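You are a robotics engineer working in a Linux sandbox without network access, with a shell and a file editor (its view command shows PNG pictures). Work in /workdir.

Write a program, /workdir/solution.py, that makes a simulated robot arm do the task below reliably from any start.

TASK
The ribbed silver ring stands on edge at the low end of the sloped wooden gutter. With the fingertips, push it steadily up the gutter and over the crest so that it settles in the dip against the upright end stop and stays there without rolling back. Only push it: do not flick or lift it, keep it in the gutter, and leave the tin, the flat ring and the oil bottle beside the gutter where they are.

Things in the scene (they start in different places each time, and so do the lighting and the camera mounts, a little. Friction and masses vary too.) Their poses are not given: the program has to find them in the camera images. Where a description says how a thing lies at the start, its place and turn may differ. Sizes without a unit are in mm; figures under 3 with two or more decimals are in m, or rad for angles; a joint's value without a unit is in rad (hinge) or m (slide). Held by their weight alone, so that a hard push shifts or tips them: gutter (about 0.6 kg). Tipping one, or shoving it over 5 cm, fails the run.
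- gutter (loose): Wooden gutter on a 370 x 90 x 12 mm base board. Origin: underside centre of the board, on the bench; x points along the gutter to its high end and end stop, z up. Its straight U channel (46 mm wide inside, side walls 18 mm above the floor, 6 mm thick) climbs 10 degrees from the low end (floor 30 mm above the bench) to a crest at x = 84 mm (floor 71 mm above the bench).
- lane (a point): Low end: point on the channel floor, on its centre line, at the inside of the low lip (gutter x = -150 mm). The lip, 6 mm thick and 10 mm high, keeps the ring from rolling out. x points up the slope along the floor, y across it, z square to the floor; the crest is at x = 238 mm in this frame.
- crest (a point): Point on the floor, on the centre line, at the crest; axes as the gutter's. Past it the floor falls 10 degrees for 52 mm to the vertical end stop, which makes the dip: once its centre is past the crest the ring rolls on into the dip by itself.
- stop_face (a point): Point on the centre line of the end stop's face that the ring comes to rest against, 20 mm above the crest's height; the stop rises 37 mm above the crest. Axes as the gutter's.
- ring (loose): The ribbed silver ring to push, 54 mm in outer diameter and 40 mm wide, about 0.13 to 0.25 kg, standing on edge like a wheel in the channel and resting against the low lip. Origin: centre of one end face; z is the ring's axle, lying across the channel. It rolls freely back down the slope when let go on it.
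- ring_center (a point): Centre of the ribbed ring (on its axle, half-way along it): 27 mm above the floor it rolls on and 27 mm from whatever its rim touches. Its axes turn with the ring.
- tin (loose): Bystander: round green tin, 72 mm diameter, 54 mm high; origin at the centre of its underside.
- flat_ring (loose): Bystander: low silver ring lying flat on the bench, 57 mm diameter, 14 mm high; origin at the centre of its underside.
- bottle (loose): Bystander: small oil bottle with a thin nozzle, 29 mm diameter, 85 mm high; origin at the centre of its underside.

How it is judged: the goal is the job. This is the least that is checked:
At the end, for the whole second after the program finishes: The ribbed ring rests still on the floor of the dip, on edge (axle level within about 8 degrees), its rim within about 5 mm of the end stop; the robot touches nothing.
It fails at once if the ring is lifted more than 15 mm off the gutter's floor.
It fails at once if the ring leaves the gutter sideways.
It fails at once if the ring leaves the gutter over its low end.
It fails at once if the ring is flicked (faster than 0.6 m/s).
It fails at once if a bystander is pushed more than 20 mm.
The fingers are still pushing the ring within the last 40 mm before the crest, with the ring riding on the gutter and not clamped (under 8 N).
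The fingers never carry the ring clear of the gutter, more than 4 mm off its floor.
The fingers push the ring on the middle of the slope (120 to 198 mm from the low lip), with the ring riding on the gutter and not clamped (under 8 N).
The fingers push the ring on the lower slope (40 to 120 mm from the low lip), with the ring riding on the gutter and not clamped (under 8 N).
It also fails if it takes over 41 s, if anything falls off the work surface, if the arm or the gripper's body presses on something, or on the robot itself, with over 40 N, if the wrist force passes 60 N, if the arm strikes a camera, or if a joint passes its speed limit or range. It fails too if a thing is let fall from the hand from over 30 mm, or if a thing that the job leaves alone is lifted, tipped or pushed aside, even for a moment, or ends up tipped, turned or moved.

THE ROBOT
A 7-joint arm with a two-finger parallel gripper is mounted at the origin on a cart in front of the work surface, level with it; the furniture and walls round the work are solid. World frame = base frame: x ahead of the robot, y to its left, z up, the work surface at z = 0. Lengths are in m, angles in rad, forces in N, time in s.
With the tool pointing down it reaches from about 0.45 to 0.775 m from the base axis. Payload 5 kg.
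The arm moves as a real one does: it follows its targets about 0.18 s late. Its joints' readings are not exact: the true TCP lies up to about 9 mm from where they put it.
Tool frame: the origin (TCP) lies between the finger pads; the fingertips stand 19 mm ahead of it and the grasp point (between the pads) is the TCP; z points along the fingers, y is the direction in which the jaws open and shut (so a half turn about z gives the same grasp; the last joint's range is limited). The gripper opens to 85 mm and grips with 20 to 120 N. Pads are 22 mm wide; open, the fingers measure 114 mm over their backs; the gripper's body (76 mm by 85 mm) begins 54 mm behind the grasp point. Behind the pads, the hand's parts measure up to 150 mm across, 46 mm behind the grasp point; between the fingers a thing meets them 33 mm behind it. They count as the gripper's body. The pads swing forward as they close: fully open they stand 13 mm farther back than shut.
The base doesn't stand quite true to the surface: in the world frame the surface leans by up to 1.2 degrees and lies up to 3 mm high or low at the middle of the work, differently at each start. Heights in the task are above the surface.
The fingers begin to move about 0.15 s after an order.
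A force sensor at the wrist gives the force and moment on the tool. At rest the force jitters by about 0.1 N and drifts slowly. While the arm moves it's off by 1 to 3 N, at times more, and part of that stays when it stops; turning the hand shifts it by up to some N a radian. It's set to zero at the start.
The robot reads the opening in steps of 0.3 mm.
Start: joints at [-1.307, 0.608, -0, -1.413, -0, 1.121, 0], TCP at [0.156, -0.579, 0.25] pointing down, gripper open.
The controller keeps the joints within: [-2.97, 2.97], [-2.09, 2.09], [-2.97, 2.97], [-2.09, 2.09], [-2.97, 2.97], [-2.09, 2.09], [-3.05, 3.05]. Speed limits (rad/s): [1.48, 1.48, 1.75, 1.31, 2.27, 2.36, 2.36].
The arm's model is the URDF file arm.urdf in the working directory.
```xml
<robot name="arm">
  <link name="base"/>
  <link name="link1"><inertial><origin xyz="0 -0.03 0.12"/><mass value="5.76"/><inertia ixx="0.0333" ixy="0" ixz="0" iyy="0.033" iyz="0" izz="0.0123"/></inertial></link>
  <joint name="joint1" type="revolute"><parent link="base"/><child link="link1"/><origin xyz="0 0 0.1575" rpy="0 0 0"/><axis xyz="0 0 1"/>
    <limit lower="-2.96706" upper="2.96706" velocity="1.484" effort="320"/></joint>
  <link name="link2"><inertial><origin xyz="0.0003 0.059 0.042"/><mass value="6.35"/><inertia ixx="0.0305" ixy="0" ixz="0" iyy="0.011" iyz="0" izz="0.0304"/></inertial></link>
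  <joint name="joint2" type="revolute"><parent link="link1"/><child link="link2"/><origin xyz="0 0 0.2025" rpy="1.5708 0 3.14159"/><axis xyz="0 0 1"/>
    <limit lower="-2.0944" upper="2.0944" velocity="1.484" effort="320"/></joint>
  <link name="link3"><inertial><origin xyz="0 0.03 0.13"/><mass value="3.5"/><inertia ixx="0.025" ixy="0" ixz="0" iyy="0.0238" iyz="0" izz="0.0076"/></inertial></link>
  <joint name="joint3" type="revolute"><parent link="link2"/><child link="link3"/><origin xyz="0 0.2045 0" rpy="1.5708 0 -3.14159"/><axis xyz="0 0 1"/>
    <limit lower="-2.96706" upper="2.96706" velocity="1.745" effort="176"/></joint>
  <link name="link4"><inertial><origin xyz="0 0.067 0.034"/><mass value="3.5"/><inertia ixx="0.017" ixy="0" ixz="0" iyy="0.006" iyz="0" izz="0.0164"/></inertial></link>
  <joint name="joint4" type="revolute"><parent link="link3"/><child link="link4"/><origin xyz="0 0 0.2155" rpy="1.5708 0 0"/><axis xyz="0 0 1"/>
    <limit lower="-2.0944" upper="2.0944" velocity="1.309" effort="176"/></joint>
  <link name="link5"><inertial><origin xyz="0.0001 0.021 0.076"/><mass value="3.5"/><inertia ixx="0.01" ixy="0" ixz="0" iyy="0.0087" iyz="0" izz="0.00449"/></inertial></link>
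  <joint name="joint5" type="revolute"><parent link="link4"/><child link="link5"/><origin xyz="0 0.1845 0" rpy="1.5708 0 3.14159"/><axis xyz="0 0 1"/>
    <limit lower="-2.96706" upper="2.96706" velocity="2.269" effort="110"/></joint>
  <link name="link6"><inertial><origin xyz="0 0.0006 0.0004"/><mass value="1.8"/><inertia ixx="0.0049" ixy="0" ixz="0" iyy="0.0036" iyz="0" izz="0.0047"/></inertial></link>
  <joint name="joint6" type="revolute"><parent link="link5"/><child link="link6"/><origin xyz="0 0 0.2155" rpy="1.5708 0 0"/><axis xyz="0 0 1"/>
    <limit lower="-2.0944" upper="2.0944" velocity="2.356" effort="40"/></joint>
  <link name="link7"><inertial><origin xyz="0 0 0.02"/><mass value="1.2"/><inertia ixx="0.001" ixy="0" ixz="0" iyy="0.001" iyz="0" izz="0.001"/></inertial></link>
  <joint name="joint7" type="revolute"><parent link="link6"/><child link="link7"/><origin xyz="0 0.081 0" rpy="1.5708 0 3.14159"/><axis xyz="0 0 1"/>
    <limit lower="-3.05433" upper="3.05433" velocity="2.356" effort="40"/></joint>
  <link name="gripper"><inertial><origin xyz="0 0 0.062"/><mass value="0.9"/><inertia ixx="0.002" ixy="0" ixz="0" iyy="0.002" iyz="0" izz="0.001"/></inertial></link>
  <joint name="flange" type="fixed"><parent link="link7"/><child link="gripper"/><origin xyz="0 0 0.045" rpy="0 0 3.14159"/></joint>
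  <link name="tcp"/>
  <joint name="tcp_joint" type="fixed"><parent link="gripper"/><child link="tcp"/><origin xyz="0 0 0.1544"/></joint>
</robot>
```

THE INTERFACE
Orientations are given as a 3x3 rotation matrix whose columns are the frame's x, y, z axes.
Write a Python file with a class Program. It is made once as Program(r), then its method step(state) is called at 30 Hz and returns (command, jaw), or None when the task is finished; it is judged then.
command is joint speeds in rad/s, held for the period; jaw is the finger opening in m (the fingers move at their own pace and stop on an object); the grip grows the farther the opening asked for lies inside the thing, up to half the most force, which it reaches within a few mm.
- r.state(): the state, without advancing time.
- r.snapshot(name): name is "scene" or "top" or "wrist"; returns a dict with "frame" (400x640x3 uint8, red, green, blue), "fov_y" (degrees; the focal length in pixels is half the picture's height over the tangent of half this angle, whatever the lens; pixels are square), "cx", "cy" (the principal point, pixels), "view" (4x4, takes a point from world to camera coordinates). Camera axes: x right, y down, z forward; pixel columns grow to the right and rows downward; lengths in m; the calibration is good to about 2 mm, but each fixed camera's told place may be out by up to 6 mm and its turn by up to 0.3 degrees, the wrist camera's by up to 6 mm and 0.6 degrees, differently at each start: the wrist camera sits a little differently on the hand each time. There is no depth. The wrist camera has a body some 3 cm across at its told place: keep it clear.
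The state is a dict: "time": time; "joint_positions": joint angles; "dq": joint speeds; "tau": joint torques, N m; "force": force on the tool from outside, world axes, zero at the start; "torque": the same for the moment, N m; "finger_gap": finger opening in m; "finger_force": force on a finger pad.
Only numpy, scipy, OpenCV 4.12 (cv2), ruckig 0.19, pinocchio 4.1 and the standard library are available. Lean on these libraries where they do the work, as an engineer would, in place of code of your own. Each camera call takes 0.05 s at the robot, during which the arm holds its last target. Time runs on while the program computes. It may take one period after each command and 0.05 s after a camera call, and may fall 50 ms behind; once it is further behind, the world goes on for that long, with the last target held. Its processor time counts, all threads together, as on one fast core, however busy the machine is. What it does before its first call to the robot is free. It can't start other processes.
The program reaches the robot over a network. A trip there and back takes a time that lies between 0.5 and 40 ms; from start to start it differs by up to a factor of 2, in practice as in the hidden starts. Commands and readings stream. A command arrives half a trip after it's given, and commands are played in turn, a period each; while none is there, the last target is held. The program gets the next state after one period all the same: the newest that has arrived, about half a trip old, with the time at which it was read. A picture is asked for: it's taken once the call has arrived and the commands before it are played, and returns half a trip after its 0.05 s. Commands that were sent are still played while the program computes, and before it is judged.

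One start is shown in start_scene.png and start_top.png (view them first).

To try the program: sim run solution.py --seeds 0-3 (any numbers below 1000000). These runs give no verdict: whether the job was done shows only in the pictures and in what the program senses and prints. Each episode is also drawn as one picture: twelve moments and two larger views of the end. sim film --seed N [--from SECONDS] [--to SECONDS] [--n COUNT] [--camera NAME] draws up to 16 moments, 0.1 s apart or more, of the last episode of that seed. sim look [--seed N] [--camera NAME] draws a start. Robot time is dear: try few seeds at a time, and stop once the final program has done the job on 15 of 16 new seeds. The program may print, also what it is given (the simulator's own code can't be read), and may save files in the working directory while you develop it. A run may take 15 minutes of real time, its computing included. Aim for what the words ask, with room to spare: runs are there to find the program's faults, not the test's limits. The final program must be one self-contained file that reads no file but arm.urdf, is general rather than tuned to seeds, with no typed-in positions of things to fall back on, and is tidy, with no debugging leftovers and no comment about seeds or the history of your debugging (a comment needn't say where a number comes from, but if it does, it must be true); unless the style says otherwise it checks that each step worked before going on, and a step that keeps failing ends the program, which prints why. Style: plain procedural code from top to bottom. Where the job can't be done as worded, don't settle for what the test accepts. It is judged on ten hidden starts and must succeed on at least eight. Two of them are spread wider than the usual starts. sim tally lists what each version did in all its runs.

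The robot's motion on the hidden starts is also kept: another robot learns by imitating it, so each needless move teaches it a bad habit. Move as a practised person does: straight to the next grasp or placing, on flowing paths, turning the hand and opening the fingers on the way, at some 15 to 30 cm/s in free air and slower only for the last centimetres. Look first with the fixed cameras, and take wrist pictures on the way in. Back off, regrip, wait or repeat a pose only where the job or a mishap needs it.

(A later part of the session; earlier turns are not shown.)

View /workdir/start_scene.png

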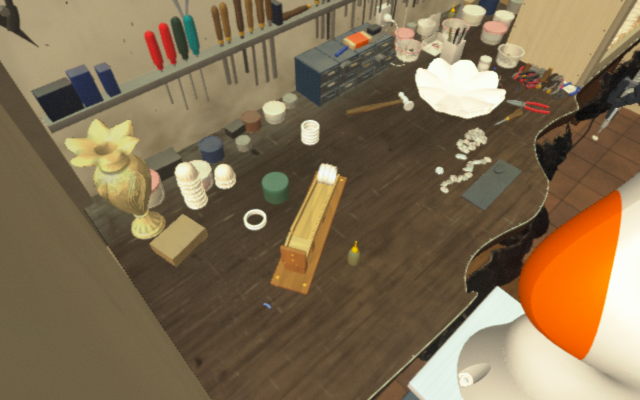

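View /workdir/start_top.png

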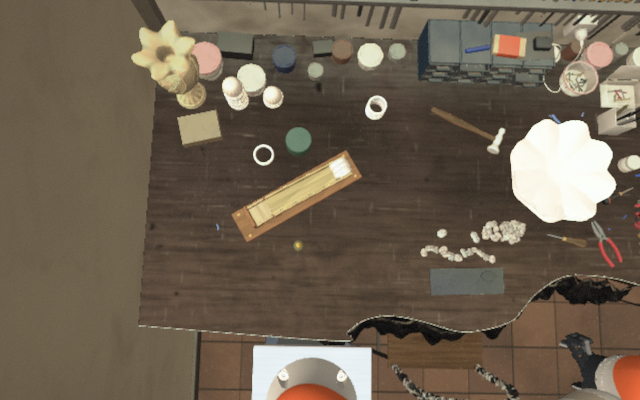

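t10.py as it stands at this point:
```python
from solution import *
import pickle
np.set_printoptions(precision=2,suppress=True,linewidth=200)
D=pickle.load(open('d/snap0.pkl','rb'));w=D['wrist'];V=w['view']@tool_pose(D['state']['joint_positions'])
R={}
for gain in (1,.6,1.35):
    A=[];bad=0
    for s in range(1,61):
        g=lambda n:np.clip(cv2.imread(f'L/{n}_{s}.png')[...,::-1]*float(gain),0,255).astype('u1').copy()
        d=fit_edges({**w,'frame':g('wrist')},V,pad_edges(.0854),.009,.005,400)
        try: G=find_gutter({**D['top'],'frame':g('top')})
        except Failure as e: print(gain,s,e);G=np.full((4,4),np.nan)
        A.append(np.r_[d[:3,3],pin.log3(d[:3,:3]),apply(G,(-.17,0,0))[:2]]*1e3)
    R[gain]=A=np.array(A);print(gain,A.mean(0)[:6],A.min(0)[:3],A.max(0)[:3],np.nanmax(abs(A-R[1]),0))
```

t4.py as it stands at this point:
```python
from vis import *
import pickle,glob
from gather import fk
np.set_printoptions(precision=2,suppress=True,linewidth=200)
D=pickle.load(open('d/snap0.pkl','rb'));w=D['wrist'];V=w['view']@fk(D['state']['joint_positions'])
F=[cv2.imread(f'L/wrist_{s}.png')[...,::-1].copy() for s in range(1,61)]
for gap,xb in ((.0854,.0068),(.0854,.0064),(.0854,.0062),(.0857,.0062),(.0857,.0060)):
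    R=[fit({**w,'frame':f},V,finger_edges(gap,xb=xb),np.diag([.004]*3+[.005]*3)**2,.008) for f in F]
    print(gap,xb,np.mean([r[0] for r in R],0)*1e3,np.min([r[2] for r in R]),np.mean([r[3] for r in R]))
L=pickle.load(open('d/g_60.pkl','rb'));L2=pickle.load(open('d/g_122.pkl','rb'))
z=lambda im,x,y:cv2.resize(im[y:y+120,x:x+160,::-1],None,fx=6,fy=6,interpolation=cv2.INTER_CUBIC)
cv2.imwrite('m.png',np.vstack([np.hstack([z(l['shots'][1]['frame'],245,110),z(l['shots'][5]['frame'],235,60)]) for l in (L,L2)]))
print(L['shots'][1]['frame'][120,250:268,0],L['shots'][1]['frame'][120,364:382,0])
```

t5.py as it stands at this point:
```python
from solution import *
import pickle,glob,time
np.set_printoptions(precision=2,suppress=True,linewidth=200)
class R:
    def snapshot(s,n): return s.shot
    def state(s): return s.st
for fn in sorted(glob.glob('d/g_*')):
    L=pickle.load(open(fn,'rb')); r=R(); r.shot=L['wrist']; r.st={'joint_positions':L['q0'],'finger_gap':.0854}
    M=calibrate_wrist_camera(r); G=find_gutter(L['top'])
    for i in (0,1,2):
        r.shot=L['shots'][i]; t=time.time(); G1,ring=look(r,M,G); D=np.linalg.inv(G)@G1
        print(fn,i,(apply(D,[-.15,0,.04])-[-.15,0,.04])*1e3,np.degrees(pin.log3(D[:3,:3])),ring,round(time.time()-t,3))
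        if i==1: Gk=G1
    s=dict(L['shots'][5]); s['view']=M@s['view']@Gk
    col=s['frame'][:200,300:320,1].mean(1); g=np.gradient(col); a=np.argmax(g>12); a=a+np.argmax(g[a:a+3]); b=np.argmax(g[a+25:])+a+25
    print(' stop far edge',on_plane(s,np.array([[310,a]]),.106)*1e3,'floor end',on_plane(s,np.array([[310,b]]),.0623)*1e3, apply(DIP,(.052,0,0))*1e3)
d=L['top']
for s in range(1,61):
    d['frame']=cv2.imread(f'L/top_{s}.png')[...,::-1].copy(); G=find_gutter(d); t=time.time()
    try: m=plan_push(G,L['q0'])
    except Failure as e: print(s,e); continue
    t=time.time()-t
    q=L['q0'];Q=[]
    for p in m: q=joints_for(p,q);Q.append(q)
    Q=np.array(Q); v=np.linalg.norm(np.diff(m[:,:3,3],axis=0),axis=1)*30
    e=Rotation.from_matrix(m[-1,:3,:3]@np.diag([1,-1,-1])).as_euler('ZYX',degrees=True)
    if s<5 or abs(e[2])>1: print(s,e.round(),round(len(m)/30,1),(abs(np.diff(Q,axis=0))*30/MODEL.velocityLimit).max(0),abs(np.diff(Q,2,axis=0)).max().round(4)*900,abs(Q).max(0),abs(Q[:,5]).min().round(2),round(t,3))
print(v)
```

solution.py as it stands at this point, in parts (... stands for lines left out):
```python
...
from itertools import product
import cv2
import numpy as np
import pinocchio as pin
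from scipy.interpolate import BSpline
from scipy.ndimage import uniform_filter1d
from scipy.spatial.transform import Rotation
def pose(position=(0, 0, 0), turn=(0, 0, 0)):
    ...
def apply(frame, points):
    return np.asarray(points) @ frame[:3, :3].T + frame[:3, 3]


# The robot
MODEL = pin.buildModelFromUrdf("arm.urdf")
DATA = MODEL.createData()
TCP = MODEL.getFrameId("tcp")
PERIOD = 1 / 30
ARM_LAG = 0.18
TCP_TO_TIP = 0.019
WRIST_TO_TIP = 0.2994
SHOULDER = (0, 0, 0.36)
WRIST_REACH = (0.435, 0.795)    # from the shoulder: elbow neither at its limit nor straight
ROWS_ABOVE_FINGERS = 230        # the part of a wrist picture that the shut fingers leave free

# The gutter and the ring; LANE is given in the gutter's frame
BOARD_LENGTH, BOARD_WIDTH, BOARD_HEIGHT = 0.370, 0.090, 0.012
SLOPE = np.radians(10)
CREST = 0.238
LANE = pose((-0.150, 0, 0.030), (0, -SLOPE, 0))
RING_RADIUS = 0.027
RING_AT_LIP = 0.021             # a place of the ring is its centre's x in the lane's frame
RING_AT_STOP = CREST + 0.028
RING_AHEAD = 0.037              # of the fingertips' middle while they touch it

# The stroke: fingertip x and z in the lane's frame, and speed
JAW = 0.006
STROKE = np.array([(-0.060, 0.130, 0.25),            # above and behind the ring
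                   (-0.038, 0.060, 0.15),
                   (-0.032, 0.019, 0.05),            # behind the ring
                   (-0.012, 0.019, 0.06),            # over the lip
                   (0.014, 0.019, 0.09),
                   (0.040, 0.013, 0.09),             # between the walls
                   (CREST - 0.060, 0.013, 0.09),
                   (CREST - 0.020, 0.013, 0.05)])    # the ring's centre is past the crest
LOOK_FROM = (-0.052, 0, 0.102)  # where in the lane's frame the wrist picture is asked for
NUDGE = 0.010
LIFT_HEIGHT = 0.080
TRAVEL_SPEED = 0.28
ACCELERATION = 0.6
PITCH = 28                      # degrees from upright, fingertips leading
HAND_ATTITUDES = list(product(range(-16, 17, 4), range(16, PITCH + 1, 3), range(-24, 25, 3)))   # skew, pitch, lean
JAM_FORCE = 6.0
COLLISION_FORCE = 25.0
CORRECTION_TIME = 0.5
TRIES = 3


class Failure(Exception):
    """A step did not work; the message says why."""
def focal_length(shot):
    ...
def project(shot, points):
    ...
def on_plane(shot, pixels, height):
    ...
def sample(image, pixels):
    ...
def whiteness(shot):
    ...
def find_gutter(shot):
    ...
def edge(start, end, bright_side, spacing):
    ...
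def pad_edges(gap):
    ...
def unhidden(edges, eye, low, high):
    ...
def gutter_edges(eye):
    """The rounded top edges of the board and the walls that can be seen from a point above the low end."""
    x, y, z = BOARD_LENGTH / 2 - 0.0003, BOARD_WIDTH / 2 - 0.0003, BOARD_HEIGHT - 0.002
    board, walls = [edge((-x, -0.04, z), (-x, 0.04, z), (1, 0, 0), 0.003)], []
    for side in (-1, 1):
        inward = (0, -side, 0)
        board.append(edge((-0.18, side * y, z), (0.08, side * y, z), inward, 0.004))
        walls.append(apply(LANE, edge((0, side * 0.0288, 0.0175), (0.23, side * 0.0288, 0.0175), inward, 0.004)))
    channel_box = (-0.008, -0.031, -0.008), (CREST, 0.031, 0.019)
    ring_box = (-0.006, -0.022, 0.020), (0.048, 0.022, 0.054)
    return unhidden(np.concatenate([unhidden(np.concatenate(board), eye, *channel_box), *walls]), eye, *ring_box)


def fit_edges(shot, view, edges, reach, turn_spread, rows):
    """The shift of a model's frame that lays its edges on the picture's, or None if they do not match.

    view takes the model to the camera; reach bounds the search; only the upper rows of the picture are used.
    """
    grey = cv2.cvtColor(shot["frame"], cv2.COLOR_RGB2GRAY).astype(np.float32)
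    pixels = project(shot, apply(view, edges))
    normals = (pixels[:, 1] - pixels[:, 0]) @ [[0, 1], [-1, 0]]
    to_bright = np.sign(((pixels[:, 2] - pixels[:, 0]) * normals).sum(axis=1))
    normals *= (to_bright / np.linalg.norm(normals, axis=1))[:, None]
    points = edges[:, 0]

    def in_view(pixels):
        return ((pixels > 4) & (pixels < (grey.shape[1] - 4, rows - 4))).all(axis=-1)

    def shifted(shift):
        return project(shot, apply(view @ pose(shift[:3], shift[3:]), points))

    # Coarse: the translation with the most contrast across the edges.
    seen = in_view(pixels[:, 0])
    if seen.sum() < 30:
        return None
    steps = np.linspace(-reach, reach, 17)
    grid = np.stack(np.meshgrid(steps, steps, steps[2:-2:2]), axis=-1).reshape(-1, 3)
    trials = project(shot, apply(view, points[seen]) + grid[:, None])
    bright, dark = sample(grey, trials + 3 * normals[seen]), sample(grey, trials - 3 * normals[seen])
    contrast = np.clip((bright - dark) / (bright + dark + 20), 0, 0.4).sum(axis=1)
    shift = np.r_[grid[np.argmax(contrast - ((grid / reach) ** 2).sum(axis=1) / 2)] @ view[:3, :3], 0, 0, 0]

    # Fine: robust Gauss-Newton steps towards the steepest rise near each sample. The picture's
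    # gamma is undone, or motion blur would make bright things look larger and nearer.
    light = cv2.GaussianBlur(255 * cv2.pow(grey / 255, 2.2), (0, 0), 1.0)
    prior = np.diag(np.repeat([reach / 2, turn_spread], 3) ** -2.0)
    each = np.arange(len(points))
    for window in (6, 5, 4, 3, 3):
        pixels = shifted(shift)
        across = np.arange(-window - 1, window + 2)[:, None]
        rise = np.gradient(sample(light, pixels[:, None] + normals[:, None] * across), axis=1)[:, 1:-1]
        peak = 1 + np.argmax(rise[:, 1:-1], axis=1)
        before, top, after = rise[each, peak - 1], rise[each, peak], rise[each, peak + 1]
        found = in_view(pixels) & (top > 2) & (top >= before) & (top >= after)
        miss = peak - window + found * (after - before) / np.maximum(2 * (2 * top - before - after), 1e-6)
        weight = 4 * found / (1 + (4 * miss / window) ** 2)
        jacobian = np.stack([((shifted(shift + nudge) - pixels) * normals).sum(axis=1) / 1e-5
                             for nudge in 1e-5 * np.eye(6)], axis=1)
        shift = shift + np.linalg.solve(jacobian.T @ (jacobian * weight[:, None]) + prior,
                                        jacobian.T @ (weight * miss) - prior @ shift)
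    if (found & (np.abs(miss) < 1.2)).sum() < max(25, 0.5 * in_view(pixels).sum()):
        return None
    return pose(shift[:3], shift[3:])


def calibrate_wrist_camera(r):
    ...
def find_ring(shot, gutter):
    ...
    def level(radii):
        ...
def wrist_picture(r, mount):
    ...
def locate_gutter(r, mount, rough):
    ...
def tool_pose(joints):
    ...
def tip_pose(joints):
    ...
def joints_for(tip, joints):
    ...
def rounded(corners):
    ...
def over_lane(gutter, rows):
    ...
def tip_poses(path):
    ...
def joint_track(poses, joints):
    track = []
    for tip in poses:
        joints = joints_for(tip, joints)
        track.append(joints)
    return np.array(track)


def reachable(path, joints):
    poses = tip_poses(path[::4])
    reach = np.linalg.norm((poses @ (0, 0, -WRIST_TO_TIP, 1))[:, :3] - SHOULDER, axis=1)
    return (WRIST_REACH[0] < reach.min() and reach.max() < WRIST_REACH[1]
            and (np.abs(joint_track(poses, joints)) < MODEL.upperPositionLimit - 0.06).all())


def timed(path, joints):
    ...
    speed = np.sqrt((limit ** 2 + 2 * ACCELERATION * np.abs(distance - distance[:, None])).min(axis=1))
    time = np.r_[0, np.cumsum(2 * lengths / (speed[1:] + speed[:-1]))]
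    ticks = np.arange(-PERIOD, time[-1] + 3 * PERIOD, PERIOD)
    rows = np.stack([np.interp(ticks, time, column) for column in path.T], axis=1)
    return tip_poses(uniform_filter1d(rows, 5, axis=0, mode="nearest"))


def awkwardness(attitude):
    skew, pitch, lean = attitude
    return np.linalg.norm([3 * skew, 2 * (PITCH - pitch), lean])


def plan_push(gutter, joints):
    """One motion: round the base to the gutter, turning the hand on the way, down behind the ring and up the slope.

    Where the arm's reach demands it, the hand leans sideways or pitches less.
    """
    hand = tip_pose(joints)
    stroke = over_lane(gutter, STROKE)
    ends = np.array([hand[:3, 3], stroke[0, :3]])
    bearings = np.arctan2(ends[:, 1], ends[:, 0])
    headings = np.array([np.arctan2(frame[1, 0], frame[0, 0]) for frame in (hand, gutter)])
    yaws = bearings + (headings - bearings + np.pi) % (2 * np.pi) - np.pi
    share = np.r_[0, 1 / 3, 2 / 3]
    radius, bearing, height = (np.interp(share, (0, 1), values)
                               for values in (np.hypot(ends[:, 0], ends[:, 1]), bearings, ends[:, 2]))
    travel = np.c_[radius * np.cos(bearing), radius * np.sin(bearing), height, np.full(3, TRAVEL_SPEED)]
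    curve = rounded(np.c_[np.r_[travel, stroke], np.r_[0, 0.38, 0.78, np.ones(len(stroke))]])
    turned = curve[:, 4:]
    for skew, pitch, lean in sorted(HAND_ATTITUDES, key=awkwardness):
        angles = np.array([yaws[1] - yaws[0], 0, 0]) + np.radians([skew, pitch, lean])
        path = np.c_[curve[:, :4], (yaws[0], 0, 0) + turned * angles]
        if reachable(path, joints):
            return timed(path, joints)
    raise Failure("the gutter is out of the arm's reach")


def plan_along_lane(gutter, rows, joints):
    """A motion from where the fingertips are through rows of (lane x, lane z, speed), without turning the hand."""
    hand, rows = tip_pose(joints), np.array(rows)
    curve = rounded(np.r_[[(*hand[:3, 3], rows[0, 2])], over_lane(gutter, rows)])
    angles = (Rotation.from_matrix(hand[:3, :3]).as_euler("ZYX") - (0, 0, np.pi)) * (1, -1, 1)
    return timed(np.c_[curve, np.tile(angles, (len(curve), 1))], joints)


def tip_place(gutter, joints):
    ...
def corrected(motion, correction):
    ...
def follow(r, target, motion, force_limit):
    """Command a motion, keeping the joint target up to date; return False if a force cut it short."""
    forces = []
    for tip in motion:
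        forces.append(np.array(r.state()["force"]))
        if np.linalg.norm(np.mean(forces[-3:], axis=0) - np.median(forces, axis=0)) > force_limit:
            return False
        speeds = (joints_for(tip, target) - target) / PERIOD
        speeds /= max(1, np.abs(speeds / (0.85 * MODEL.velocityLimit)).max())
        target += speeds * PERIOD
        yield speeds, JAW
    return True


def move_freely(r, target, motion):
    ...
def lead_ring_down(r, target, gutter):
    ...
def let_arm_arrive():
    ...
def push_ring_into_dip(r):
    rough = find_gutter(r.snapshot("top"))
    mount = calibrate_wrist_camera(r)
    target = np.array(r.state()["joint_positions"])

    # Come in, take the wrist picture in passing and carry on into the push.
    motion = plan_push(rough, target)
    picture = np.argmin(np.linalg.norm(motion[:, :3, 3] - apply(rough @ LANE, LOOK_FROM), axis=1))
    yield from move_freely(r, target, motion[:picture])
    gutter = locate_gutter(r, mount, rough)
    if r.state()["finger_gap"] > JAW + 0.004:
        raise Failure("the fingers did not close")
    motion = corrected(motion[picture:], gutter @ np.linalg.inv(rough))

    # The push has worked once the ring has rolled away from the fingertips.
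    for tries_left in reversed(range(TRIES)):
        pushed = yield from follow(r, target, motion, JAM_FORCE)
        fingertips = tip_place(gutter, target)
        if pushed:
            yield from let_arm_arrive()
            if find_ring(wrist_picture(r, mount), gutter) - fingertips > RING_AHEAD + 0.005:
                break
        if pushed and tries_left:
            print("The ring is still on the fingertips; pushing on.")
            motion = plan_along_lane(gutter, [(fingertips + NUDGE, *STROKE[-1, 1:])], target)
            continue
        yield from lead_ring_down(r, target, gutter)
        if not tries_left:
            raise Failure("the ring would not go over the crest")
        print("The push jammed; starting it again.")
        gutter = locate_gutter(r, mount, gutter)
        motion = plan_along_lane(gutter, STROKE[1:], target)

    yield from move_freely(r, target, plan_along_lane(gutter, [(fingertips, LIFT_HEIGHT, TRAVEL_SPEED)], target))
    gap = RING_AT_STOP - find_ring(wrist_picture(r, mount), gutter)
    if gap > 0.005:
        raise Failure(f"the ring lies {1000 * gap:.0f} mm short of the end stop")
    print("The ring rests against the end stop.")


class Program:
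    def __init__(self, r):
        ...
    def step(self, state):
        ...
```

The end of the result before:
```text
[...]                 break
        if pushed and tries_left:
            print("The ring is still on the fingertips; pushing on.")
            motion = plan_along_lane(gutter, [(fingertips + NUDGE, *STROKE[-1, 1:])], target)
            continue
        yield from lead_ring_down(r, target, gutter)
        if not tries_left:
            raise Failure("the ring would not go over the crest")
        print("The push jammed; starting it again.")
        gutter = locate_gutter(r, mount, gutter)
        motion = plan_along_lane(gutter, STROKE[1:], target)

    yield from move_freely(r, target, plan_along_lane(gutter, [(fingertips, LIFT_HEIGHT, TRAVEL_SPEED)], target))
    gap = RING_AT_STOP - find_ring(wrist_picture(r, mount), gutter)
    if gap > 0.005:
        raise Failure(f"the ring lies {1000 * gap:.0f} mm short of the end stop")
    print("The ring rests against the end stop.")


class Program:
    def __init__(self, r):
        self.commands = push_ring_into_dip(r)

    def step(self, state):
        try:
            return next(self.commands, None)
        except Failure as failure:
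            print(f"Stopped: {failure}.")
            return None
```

```bash
cd /workdir; mv d/r_* old/; python3 - <<'E'
s=open('solution.py').read()
def rep(a,b):
    global s
    assert s.count(a)==1,a
    s=s.replace(a,b)
rep("CREST - 0.020","CREST - 0.019")
rep("NUDGE = 0.010","NUDGE = 0.009                   # further push while the ring is still on the fingertips")
rep("TCP_TO_TIP = 0.019\n","TCP_TO_TIP = 0.019\nTIP_THICKNESS = 0.008\n")
rep('''def awkwardness''','''def tip_drop(lean):
    """How much lower than the fingertips' middle a sideways lean brings one of them."""
    return (JAW / 2 + TIP_THICKNESS) * np.abs(np.sin(lean))


def awkwardness''')
rep('''        if reachable(path, joints):''','''        path[:, 2] += tip_drop(path[:, 6])
        if reachable(path, joints):''')
rep('''    hand, rows = tip_pose(joints), np.array(rows)
    curve = rounded(np.r_[[(*hand[:3, 3], rows[0, 2])], over_lane(gutter, rows)])
    angles = (Rotation.from_matrix(hand[:3, :3]).as_euler("ZYX") - (0, 0, np.pi)) * (1, -1, 1)
''','''    hand = tip_pose(joints)
    angles = (Rotation.from_matrix(hand[:3, :3]).as_euler("ZYX") - (0, 0, np.pi)) * (1, -1, 1)
    rows = np.add(rows, (0, tip_drop(angles[2]), 0))
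    curve = rounded(np.r_[[(*hand[:3, 3], rows[0, 2])], over_lane(gutter, rows)])
''')
rep("the hand leans sideways or pitches less.","the hand leans sideways, pitches less or stands skew to the gutter.")
rep('''def reachable(path, joints):
''','''def reachable(path, joints):
    """Whether the arm can follow a path clear of its joint limits."""
''')
rep("    curve = rounded(np.c_[np.r_[travel, stroke], np.r_[0, 0.38, 0.78, np.ones(len(stroke))]])\n","    share_of_turn = np.r_[0, 0.38, 0.78, np.ones(len(stroke))]\n    curve = rounded(np.c_[np.r_[travel, stroke], share_of_turn])\n")
rep('''    shift = np.r_[grid[np.argmax(contrast - ((grid / reach) ** 2).sum(axis=1) / 2)] @ view[:3, :3], 0, 0, 0]''','''    remoteness = ((grid / reach) ** 2).sum(axis=1) / 2
    shift = np.r_[grid[np.argmax(contrast - remoteness)] @ view[:3, :3], 0, 0, 0]''')
rep("    view takes the model to the camera; reach bounds the search; only the upper rows of the picture are used.","    view takes the model to the camera; reach and turn_spread say how far out it may be;\n    only the given number of rows at the top of the picture is used.")
open('solution.py','w').write(s)
E
for s in $(seq 61 200); do f=$(sim look --seed $s --camera top | awk '{print $2}'); mv $f L/top_$s.png; done
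cat > t11.py <<'E'
from solution import *
import pickle
D=pickle.load(open('d/snap0.pkl','rb'));q0=D['state']['joint_positions']
for s in range(1,201):
    try:
        G=find_gutter({**D['top'],'frame':cv2.imread(f'L/top_{s}.png')[...,::-1].copy()}); m=plan_push(G,q0)
    except Failure as e: print(s,e); continue
    e=Rotation.from_matrix(G[:3,:3].T@m[-1,:3,:3]@np.diag([1,-1,-1])).as_euler('ZYX',degrees=True).round(); y=np.degrees(np.arctan2(G[1,0],G[0,0]))
    if abs(e[2])>13 or e[0] or not 45<y<130: print(s,G[:2,3].round(2),round(y),e)
E
python3 t11.py
```

```text
19 [0.52 0.2 ] 58 [  0. -28.  18.]
44 [ 0.58 -0.11] 122 [  0. -22. -21.]
141 [0.46 0.26] 65 [  0. -28.  24.]
```

```bash
cd /workdir; sim run solution.py --seeds 141; sim run solution.py --seeds 1000-1003
```

```text
seed 141: stopped at 5.08 s: the force at the wrist passed 60 N (5.08 s)
  peaks (forces smoothed over 0.04 s; joint_speed as a share of its limit): {'wrist_N': 67.8, 'joint_speed': 0.46}
seed 141 drawn, picture: /workdir/pics/film_14_141.png
1 run
seed 1000: ran (8.72 s)
  peaks (forces smoothed over 0.04 s; joint_speed as a share of its limit): {'wrist_N': 2.23, 'joint_speed': 0.7}
  printed:
    The ring rests against the end stop.
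seed 1001: ran (9.12 s, 0.05 s of it while the program computed)
  peaks (forces smoothed over 0.04 s; joint_speed as a share of its limit): {'wrist_N': 2.35, 'joint_speed': 0.7}
  printed:
    The ring rests against the end stop.
seed 1002: ran (8.84 s)
  peaks (forces smoothed over 0.04 s; joint_speed as a share of its limit): {'wrist_N': 2.12, 'joint_speed': 0.7}
  printed:
    The ring rests against the end stop.
seed 1003: ran (9.17 s)
  peaks (forces smoothed over 0.04 s; joint_speed as a share of its limit): {'wrist_N': 2.46, 'joint_speed': 0.69}
  printed:
    The ring rests against the end stop.
seed 1000 drawn, picture: /workdir/pics/film_18_1000.png
seed 1001 drawn, picture: /workdir/pics/film_18_1001.png
seed 1002 drawn, picture: /workdir/pics/film_18_1002.png
seed 1003 drawn, picture: /workdir/pics/film_18_1003.png
4 run
```

View /workdir/pics/film_14_141.png

```bash
cd /workdir; f=$(sim film --seed 141 --from 4.5 --to 5.1 --n 6 --camera wrist | grep -o '/workdir.*png'); cp $f m.png
```

View /workdir/m.png

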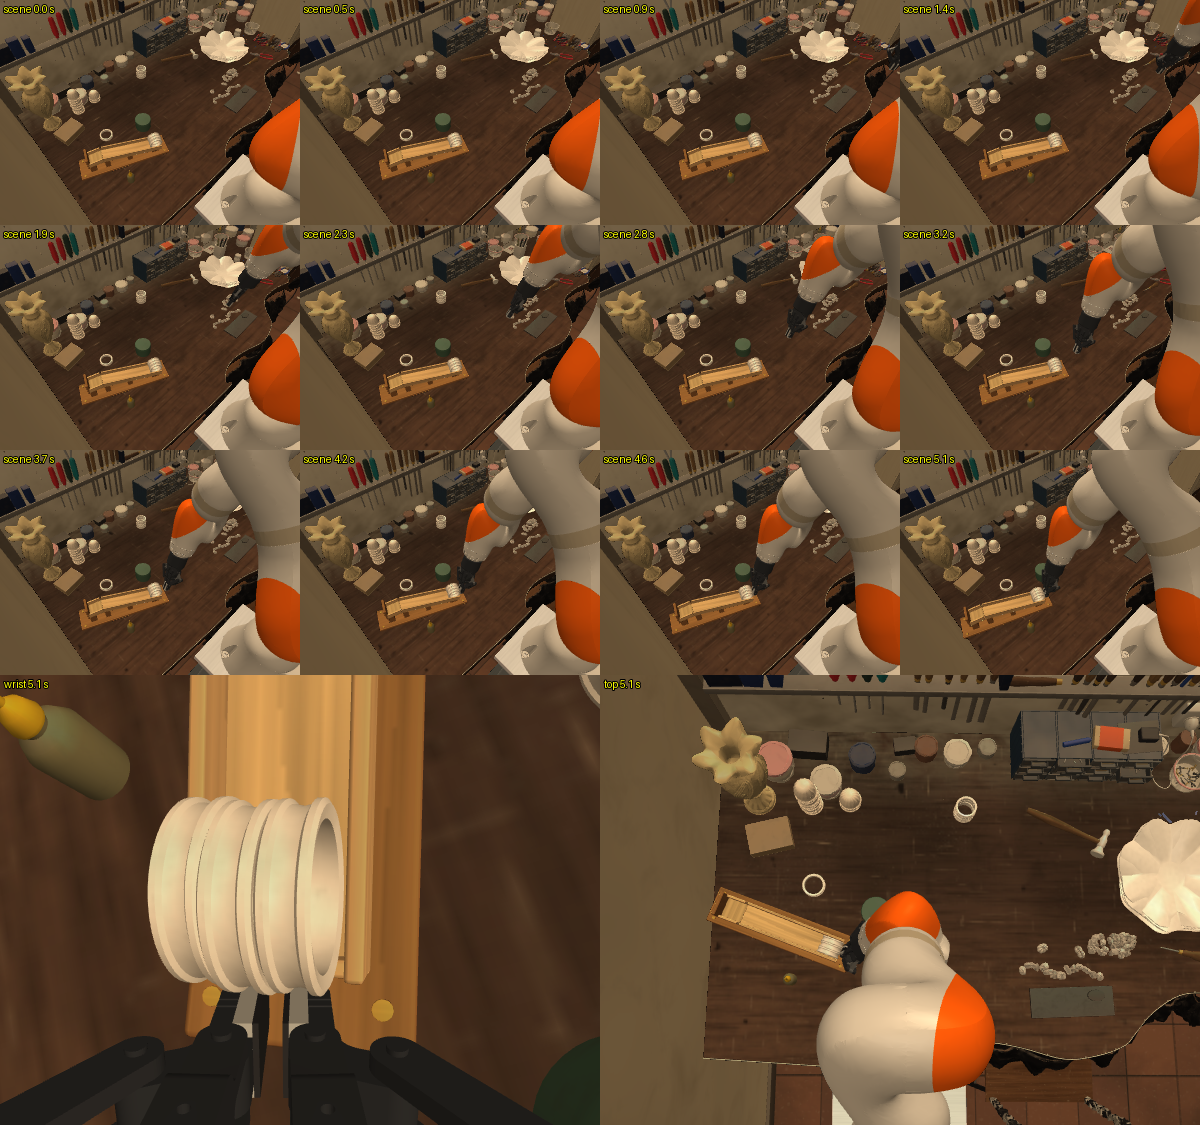

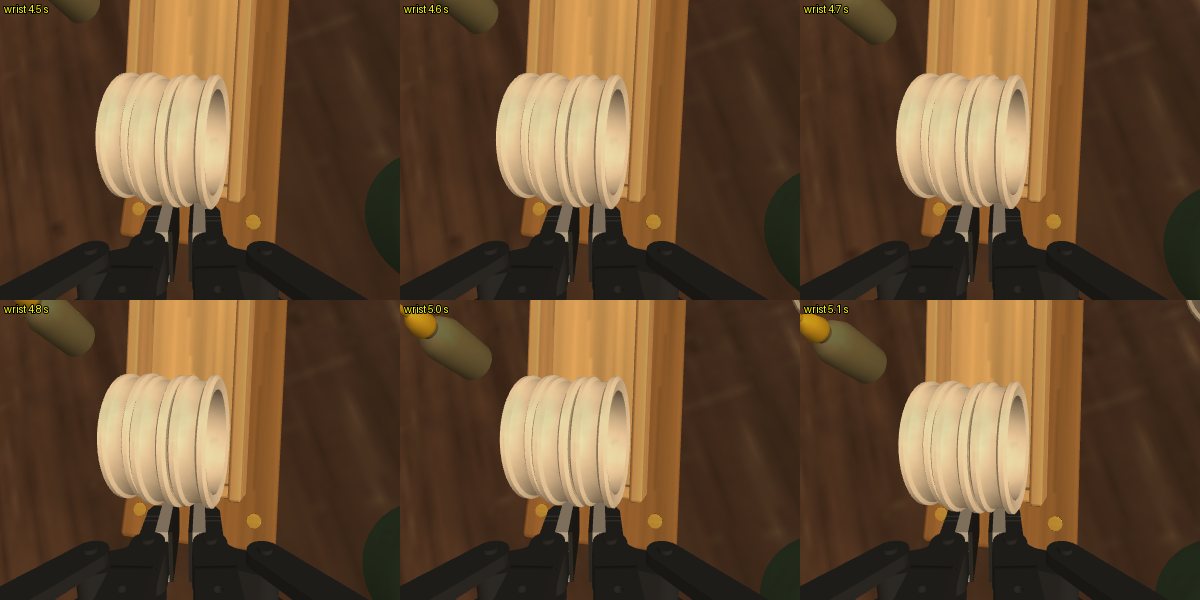

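```bash
cd /workdir; (sed 's/> JAW + 0.004:/> 0:/' solution.py; echo "TOUCH=False"; cat hook.py) > dev.py; sim run dev.py --seeds 141
cat > t12.py <<'E'
from solution import *
import pickle,sys
ims=[]
for fn in sys.argv[1:]:
    L=pickle.load(open(fn,'rb'));G0,G=L['looks'][0][:2];s=L['shots'][2];v=L['mount']@s['view']
    im=cv2.resize(s['frame'][...,::-1],None,fx=4,fy=4,interpolation=cv2.INTER_CUBIC)
    E=gutter_edges(np.linalg.inv(v@G0)[:3,3]);P=project(s,apply(v@G,E[:,0]))
    for p in P: cv2.circle(im,tuple(((p+.5)*4).astype(int)),2,(255,0,0),-1)
    c=int(P[13,0]*4); ims.append(im[:920,c-350:c+290])
cv2.imwrite('m.png',np.hstack(ims))
E
python3 t12.py d/r_* old/r_533* old/r_590*
cat > t13.py <<'E'
from solution import *
import pickle,glob
np.set_printoptions(precision=1,suppress=True,linewidth=200)
for fn in glob.glob('old/r_*'):
    L=pickle.load(open(fn,'rb')); A=np.linalg.inv(L['looks'][0][1]@LANE); st=L['st'][L['looks'][-1 if '621' in fn else 0][3]-1:L['n']]
    P=np.array([(A@tip_pose(s['joint_positions']))[0,3] for s in st]); F=(np.array([s['force'] for s in st])@A[:3,:3].T)[:np.argmax(P>.195)]
    k=np.argmax(P>-.028); b=np.median(F[:k],0)
    print(fn,k,b,*[(w,np.min([F[i-w:i].mean(0)-b for i in range(k,len(F))],0),np.max([F[i-w:i].mean(0)-b for i in range(k,len(F))],0)) for w in (3,6)])
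E
python3 t13.py
```

View /workdir/m.png

```text
seed 141: ran (4.32 s)
  peaks (forces smoothed over 0.04 s; joint_speed as a share of its limit): {'wrist_N': 2.33, 'joint_speed': 0.46}
  printed:
    look t=3.02 shift [  9.5  -9.2 -18. ] [-0.33  0.01 -0.54]
    FAIL the fingers did not close
    d/r_477_218_67.pkl
seed 141 drawn, picture: /workdir/pics/film_19_141.png
1 run
old/r_621_25_66.pkl 39 [-0.2  0.1  0.1] (3, array([-1.9, -0.7, -0.5]), array([0.3, 0.9, 1.2])) (6, array([-1.6, -0.5, -0.6]), array([0.2, 0.7, 1. ]))
old/r_590_-94_123.pkl 26 [-0.6 -0.1 -0.1] (3, array([-1.9, -0.8, -0.5]), array([0.2, 1.2, 1.4])) (6, array([-1.6, -0.4, -0.2]), array([0.1, 1.1, 1.1]))
old/r_533_195_58.pkl 26 [ 0.4  0.4 -0.1] (3, array([-1.8, -1. , -1.1]), array([-0.4,  0.8,  1.1])) (6, array([-1.7, -0.8, -0.9]), array([-0.5,  0.5,  0.9]))
old/r_441_46_91.pkl 26 [-0.3 -0.4  0.1] (3, array([-2.3, -0.5, -0.6]), array([-0.1,  1.2,  1.2])) (6, array([-1.9, -0.4, -0.4]), array([-0.3,  1. ,  1. ]))
old/r_602_-77_60.pkl 30 [ 0.2  0.3 -0.2] (3, array([-2.2, -1. , -0.3]), array([-0.3,  0.8,  1.6])) (6, array([-1.9, -0.7, -0.2]), array([-0.5,  0.6,  1.6]))
old/r_474_37_95.pkl 30 [-0.3  0.1 -0.7] (3, array([-1.8, -0.7, -0.1]), array([0.2, 0.8, 1.5])) (6, array([-1.7, -0.5, -0. ]), array([0.1, 0.5, 1.5]))
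```

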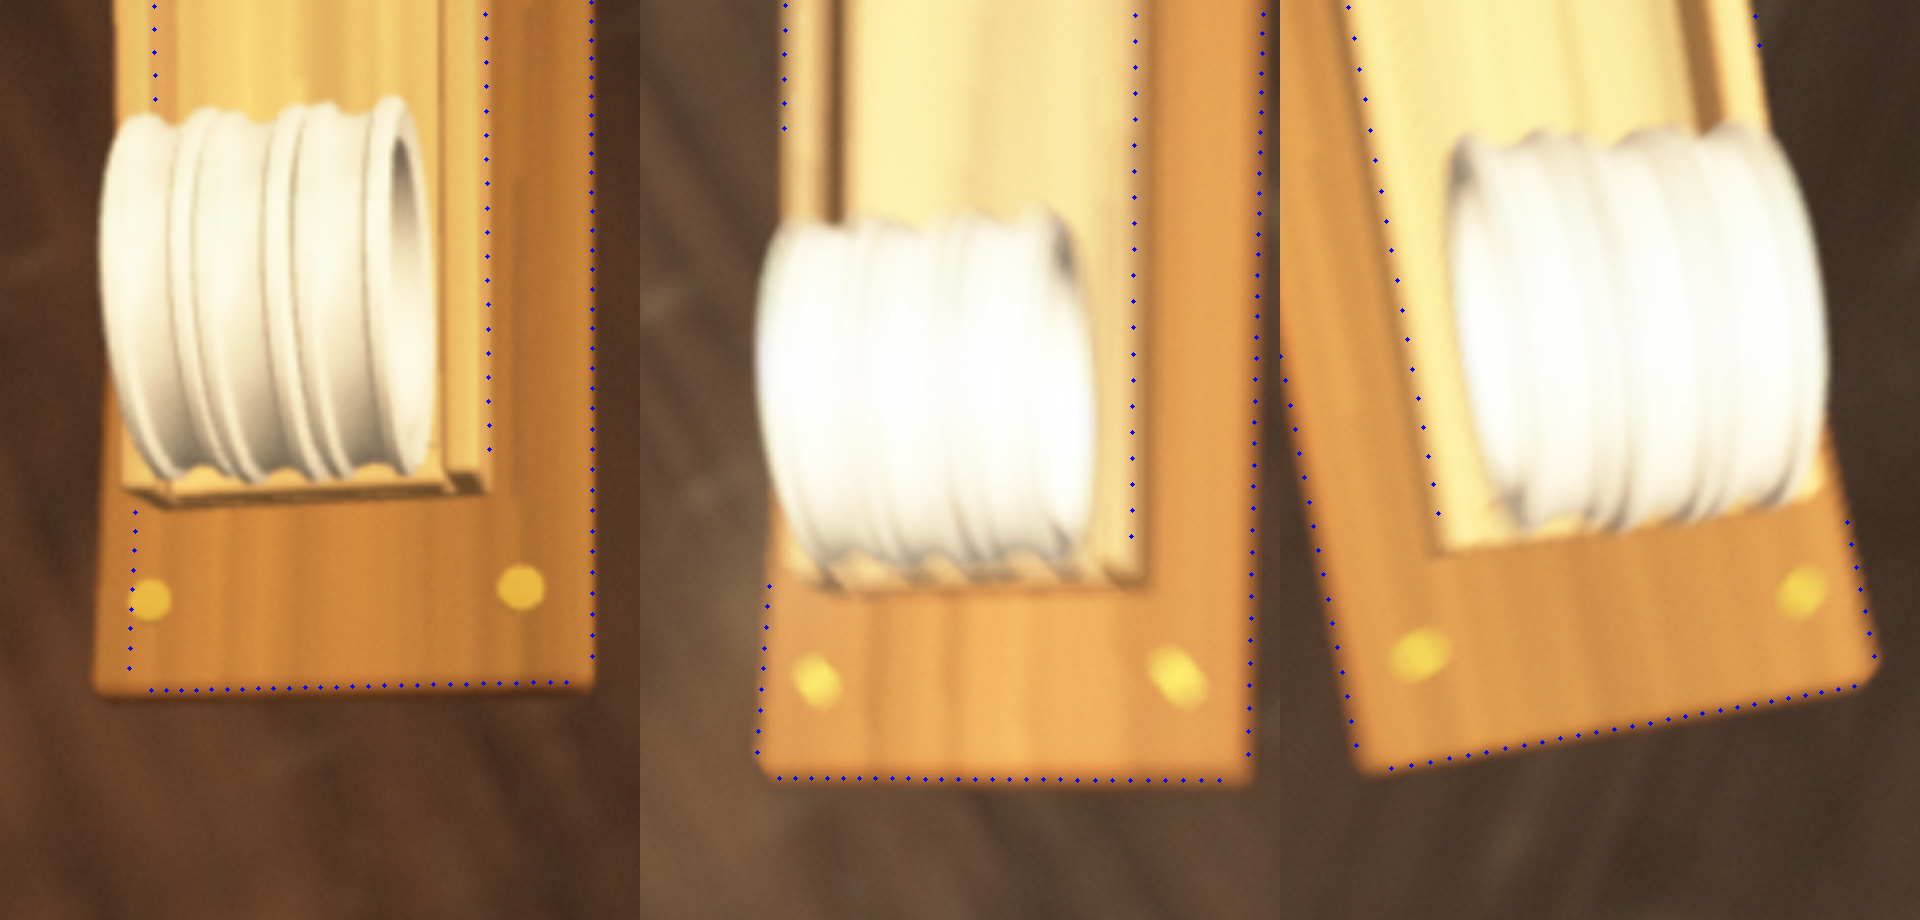

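```bash
cd /workdir; python3 - <<'E'
s=open('solution.py').read()
def rep(a,b):
    global s
    assert s.count(a)==1,a
    s=s.replace(a,b)
rep('''(0.08, side * y, z), inward, 0.004))
        walls.append(apply(LANE, edge((0, side * 0.0288, 0.0175), (0.23, side * 0.0288, 0.0175), inward, 0.004)))
''','''(0.08, side * y, z), inward, 0.0025))
        if side * eye[1] < wall_y:      # otherwise the wall's outer face shows and blends with its top
            wall = edge((0, side * wall_y, wall_z), (0.23, side * wall_y, wall_z), inward, 0.004)
            walls.append(apply(LANE, wall))
''')
rep("    board, walls = [","    wall_y, wall_z = 0.0288, 0.0175\n    board, walls = [")
rep('''    points = edges[:, 0]

''','''    points = edges[:, 0]
    sides = np.array([normals[:, 0] > 0.5, normals[:, 0] < -0.5, np.abs(normals[:, 0]) <= 0.5])

''')
rep('''    # Coarse: the translation with the most contrast across the edges.
    seen = in_view(pixels[:, 0])
    if seen.sum() < 30:
        return None
''','''    # Coarse: the translation with the most contrast; left, right and crosswise edges count equally.
    seen = in_view(pixels[:, 0])
    if (sides & seen).sum(axis=1).min() == 0:
        return None
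    votes = (sides[:, seen] / sides[:, seen].sum(axis=1, keepdims=True)).sum(axis=0)
''')
rep('''0, 0.4).sum(axis=1)
    remoteness = ((grid / reach) ** 2).sum(axis=1) / 2
    shift = np.r_[grid[np.argmax(contrast - remoteness)]''','''0, 0.4) @ votes
    shift = np.r_[grid[np.argmax(contrast)]''')
rep('''    if (found & (np.abs(miss) < 1.2)).sum() < max(25, 0.5 * in_view(pixels).sum()):
''','''    matched = (sides & found & (np.abs(miss) < 1.2)).sum(axis=1)
    if (matched < np.maximum(6, 0.6 * (sides & in_view(pixels)).sum(axis=1))).any():
''')
# the row limit only matters once the model is near its true place
rep('''    def in_view(pixels):
''','''    def in_view(pixels, rows):
''')
rep("in_view(pixels[:, 0])","in_view(pixels[:, 0], len(grey))")
s=s.replace("in_view(pixels)","in_view(pixels, rows)")
rep("only the given number of rows at the top of the picture is used.","edges are matched only in the given number of rows at the top of the picture.")
rep("JAM_FORCE = 6.0\n","JAM_FORCES = (3.2, 5.0, 6.0)    # one for each try; the first is low, to feel the gutter being shoved\n")
rep("forces[-3:]","forces[-5:]")
rep('''    for tries_left in reversed(range(TRIES)):
        pushed = yield from follow(r, target, motion, JAM_FORCE)
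''','''    for tries, jam_force in enumerate(JAM_FORCES, 1):
        tries_left = len(JAM_FORCES) - tries
        pushed = yield from follow(r, target, motion, jam_force)
''')
s=s.replace("TRIES","PICTURE_TRIES")
open('solution.py','w').write(s)
E
python3 t9.py x; python3 t10.py
cat > t14.py <<'E'
import numpy as np
src=open('solution.py').read().replace("    if (matched <","    Q.append(matched/np.maximum(1,(sides & in_view(pixels,rows)).sum(axis=1)))\n    if (matched <");Q=[];exec(src)
import pickle,glob
np.set_printoptions(precision=2,suppress=True,linewidth=200)
for fn in glob.glob('old/r_*')+glob.glob('d/r_*'):
    L=pickle.load(open(fn,'rb'));G0=L['looks'][0][0];s=L['shots'][2];p=np.array([-.15,0,.04])
    def f(Gi,gain=1.):
        v=L['mount']@s['view']@Gi;D=fit_edges({**s,'frame':np.clip(s['frame']*gain,0,255).astype('u1')},v,gutter_edges(np.linalg.inv(v)[:3,3]),.028,.01,230);return None if D is None else Gi@D
    G=f(G0);q=Q[-1];rng=np.random.default_rng(0);e=[]
    for i in range(60):
        H=f(G@pose(rng.uniform(-1,1,3)*(.02,.02,.012),rng.normal(0,.008,3)),rng.uniform(.6,1.2)); e.append(99 if H is None else np.linalg.norm(apply(H,p)-apply(G,p))*1e3)
    F=[x['force'] for x in L['st'][L['looks'][0][3]-1:L['n']]][:130]
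    print(fn,q,np.sort(e)[[30,-4,-3,-2,-1]],'guard %.1f'%max([np.linalg.norm(np.mean(F[:i][-5:],0)-np.median(F[:i],0)) for i in range(1,len(F)+1)]))
Q.clear();D=pickle.load(open('d/snap0.pkl','rb'));w=D['wrist'];V=w['view']@tool_pose(D['state']['joint_positions'])
for k in range(1,61): fit_edges({**w,'frame':cv2.imread(f'L/wrist_{k}.png')[...,::-1].copy()},V,pad_edges(.0854),.009,.005,400)
print(np.min(Q,0))
E
python3 t14.py
```

```text
ld/r_441_46_91.pkl sp 67.06 x -166.1 dz -1.0 -1.2 | 
ld/r_474_37_95.pkl sp 66.92 x -168.3 dz -1.4 -1.6 | 
d/r_533_195_58.pkl sp 66.80 x -167.8 dz -5.2 -7.7 | 
/r_590_-94_123.pkl sp 67.14 x -167.5 dz -5.6 -4.2 | 
d/r_602_-77_60.pkl sp 66.62 x -168.4 dz -1.4 -1.5 | 
ld/r_621_25_66.pkl sp 66.51 x -167.9 dz -0.0 -0.3 | 
d/r_477_218_67.pkl sp 66.70 x -168.4 dz 22.1 23.0 | 
1 [ 0.39 -0.28 -0.35 -3.48  0.48 -1.43] [-4.53 -5.27 -5.21] [5.7  4.42 4.66] [0. 0. 0. 0. 0. 0. 0. 0.]
0.6 [ 0.39 -0.28 -0.36 -3.58  0.4  -1.48] [-4.52 -5.27 -5.23] [5.7  4.42 4.66] [0.03 0.01 0.04 1.08 0.97 0.97 1.06 0.81]
1.35 [ 0.36 -0.29 -0.25 -3.73  3.85 -1.39] [-4.53 -5.28 -5.1 ] [5.61 4.42 4.91] [0.21 0.05 0.24 1.72 4.86 1.57 1.66 0.81]
old/r_621_25_66.pkl [1. 1. 1.] [ 0.1   0.58  0.65  0.67 38.23] guard 1.7
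old/r_590_-94_123.pkl [1. 1. 1.] [ 0.25 99.   99.   99.   99.  ] guard 1.7
old/r_533_195_58.pkl [1. 1. 1.] [ 0.24  1.3   1.33  1.53 99.  ] guard 1.2
old/r_441_46_91.pkl [1. 1. 1.] [ 0.11  1.2   1.2   1.27 99.  ] guard 1.7
old/r_602_-77_60.pkl [1. 1. 1.] [0.27 0.7  0.73 0.75 0.81] guard 1.7
old/r_474_37_95.pkl [1. 1. 1.] [0.2  0.58 0.59 0.6  0.6 ] guard 1.6
d/r_477_218_67.pkl [1. 1. 1.] [ 0.28 37.83 99.   99.   99.  ] guard 0.0
[0.81 0.62 0.86]
```

```bash
cd /workdir; python3 - <<'E'
s=open('solution.py').read()
def rep(a,b):
    global s
    assert s.count(a)==1,a
    s=s.replace(a,b)
rep('''    bright, dark = sample(grey, trials + 3 * normals[seen]), sample(grey, trials - 3 * normals[seen])
''','''    bright, *behind = (sample(grey, trials + step * normals[seen]) for step in (3, -3, -9))
    dark = np.maximum(*behind)
''')
rep("np.maximum(6, 0.6 *","np.maximum(6, 0.4 *")
rep("steps[2:-2:2]","steps[3:-3:2]")
open('solution.py','w').write(s)
E
python3 t14.py; python3 t10.py; python3 - <<'E'
import os;os.chdir('/workdir')
from solution import *
import pickle,time
L=pickle.load(open('old/r_621_25_66.pkl','rb'));s=L['shots'][2];v=L['mount']@s['view']@L['looks'][0][0]
for i in range(3):
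    t=time.process_time();fit_edges(s,v,gutter_edges(np.linalg.inv(v)[:3,3]),.028,.01,230);print(time.process_time()-t)
E
```

```text
old/r_621_25_66.pkl [1. 1. 1.] [0.1  0.54 0.58 0.64 0.65] guard 1.7
old/r_590_-94_123.pkl [1. 1. 1.] [ 0.23  0.96 99.   99.   99.  ] guard 1.7
old/r_533_195_58.pkl [1. 1. 1.] [0.25 1.14 1.3  1.31 1.5 ] guard 1.2
old/r_441_46_91.pkl [1. 1. 1.] [0.11 1.1  1.2  1.21 1.28] guard 1.7
old/r_602_-77_60.pkl [1. 1. 1.] [0.26 0.71 0.74 0.75 0.81] guard 1.7
old/r_474_37_95.pkl [1. 1. 1.] [0.19 0.56 0.58 0.6  0.6 ] guard 1.6
d/r_477_218_67.pkl [1. 1. 1.] [ 0.22  1.    1.26 37.55 37.73] guard 0.0
[0.78 0.59 0.86]
1 [ 0.39 -0.28 -0.35 -3.46  0.5  -1.43] [-4.54 -5.27 -5.22] [5.7  4.41 4.67] [0. 0. 0. 0. 0. 0. 0. 0.]
0.6 [ 0.39 -0.28 -0.36 -3.54  0.41 -1.47] [-4.54 -5.27 -5.24] [5.7  4.41 4.66] [0.03 0.01 0.03 1.27 0.97 1.12 1.06 0.81]
1.35 [ 0.37 -0.29 -0.25 -3.7   3.87 -1.38] [-4.54 -5.28 -5.1 ] [5.61 4.42 4.86] [0.2  0.03 0.21 1.8  4.85 1.15 1.66 0.81]
0.03254213000000006
0.028340309999999924
0.025054780000000054
```

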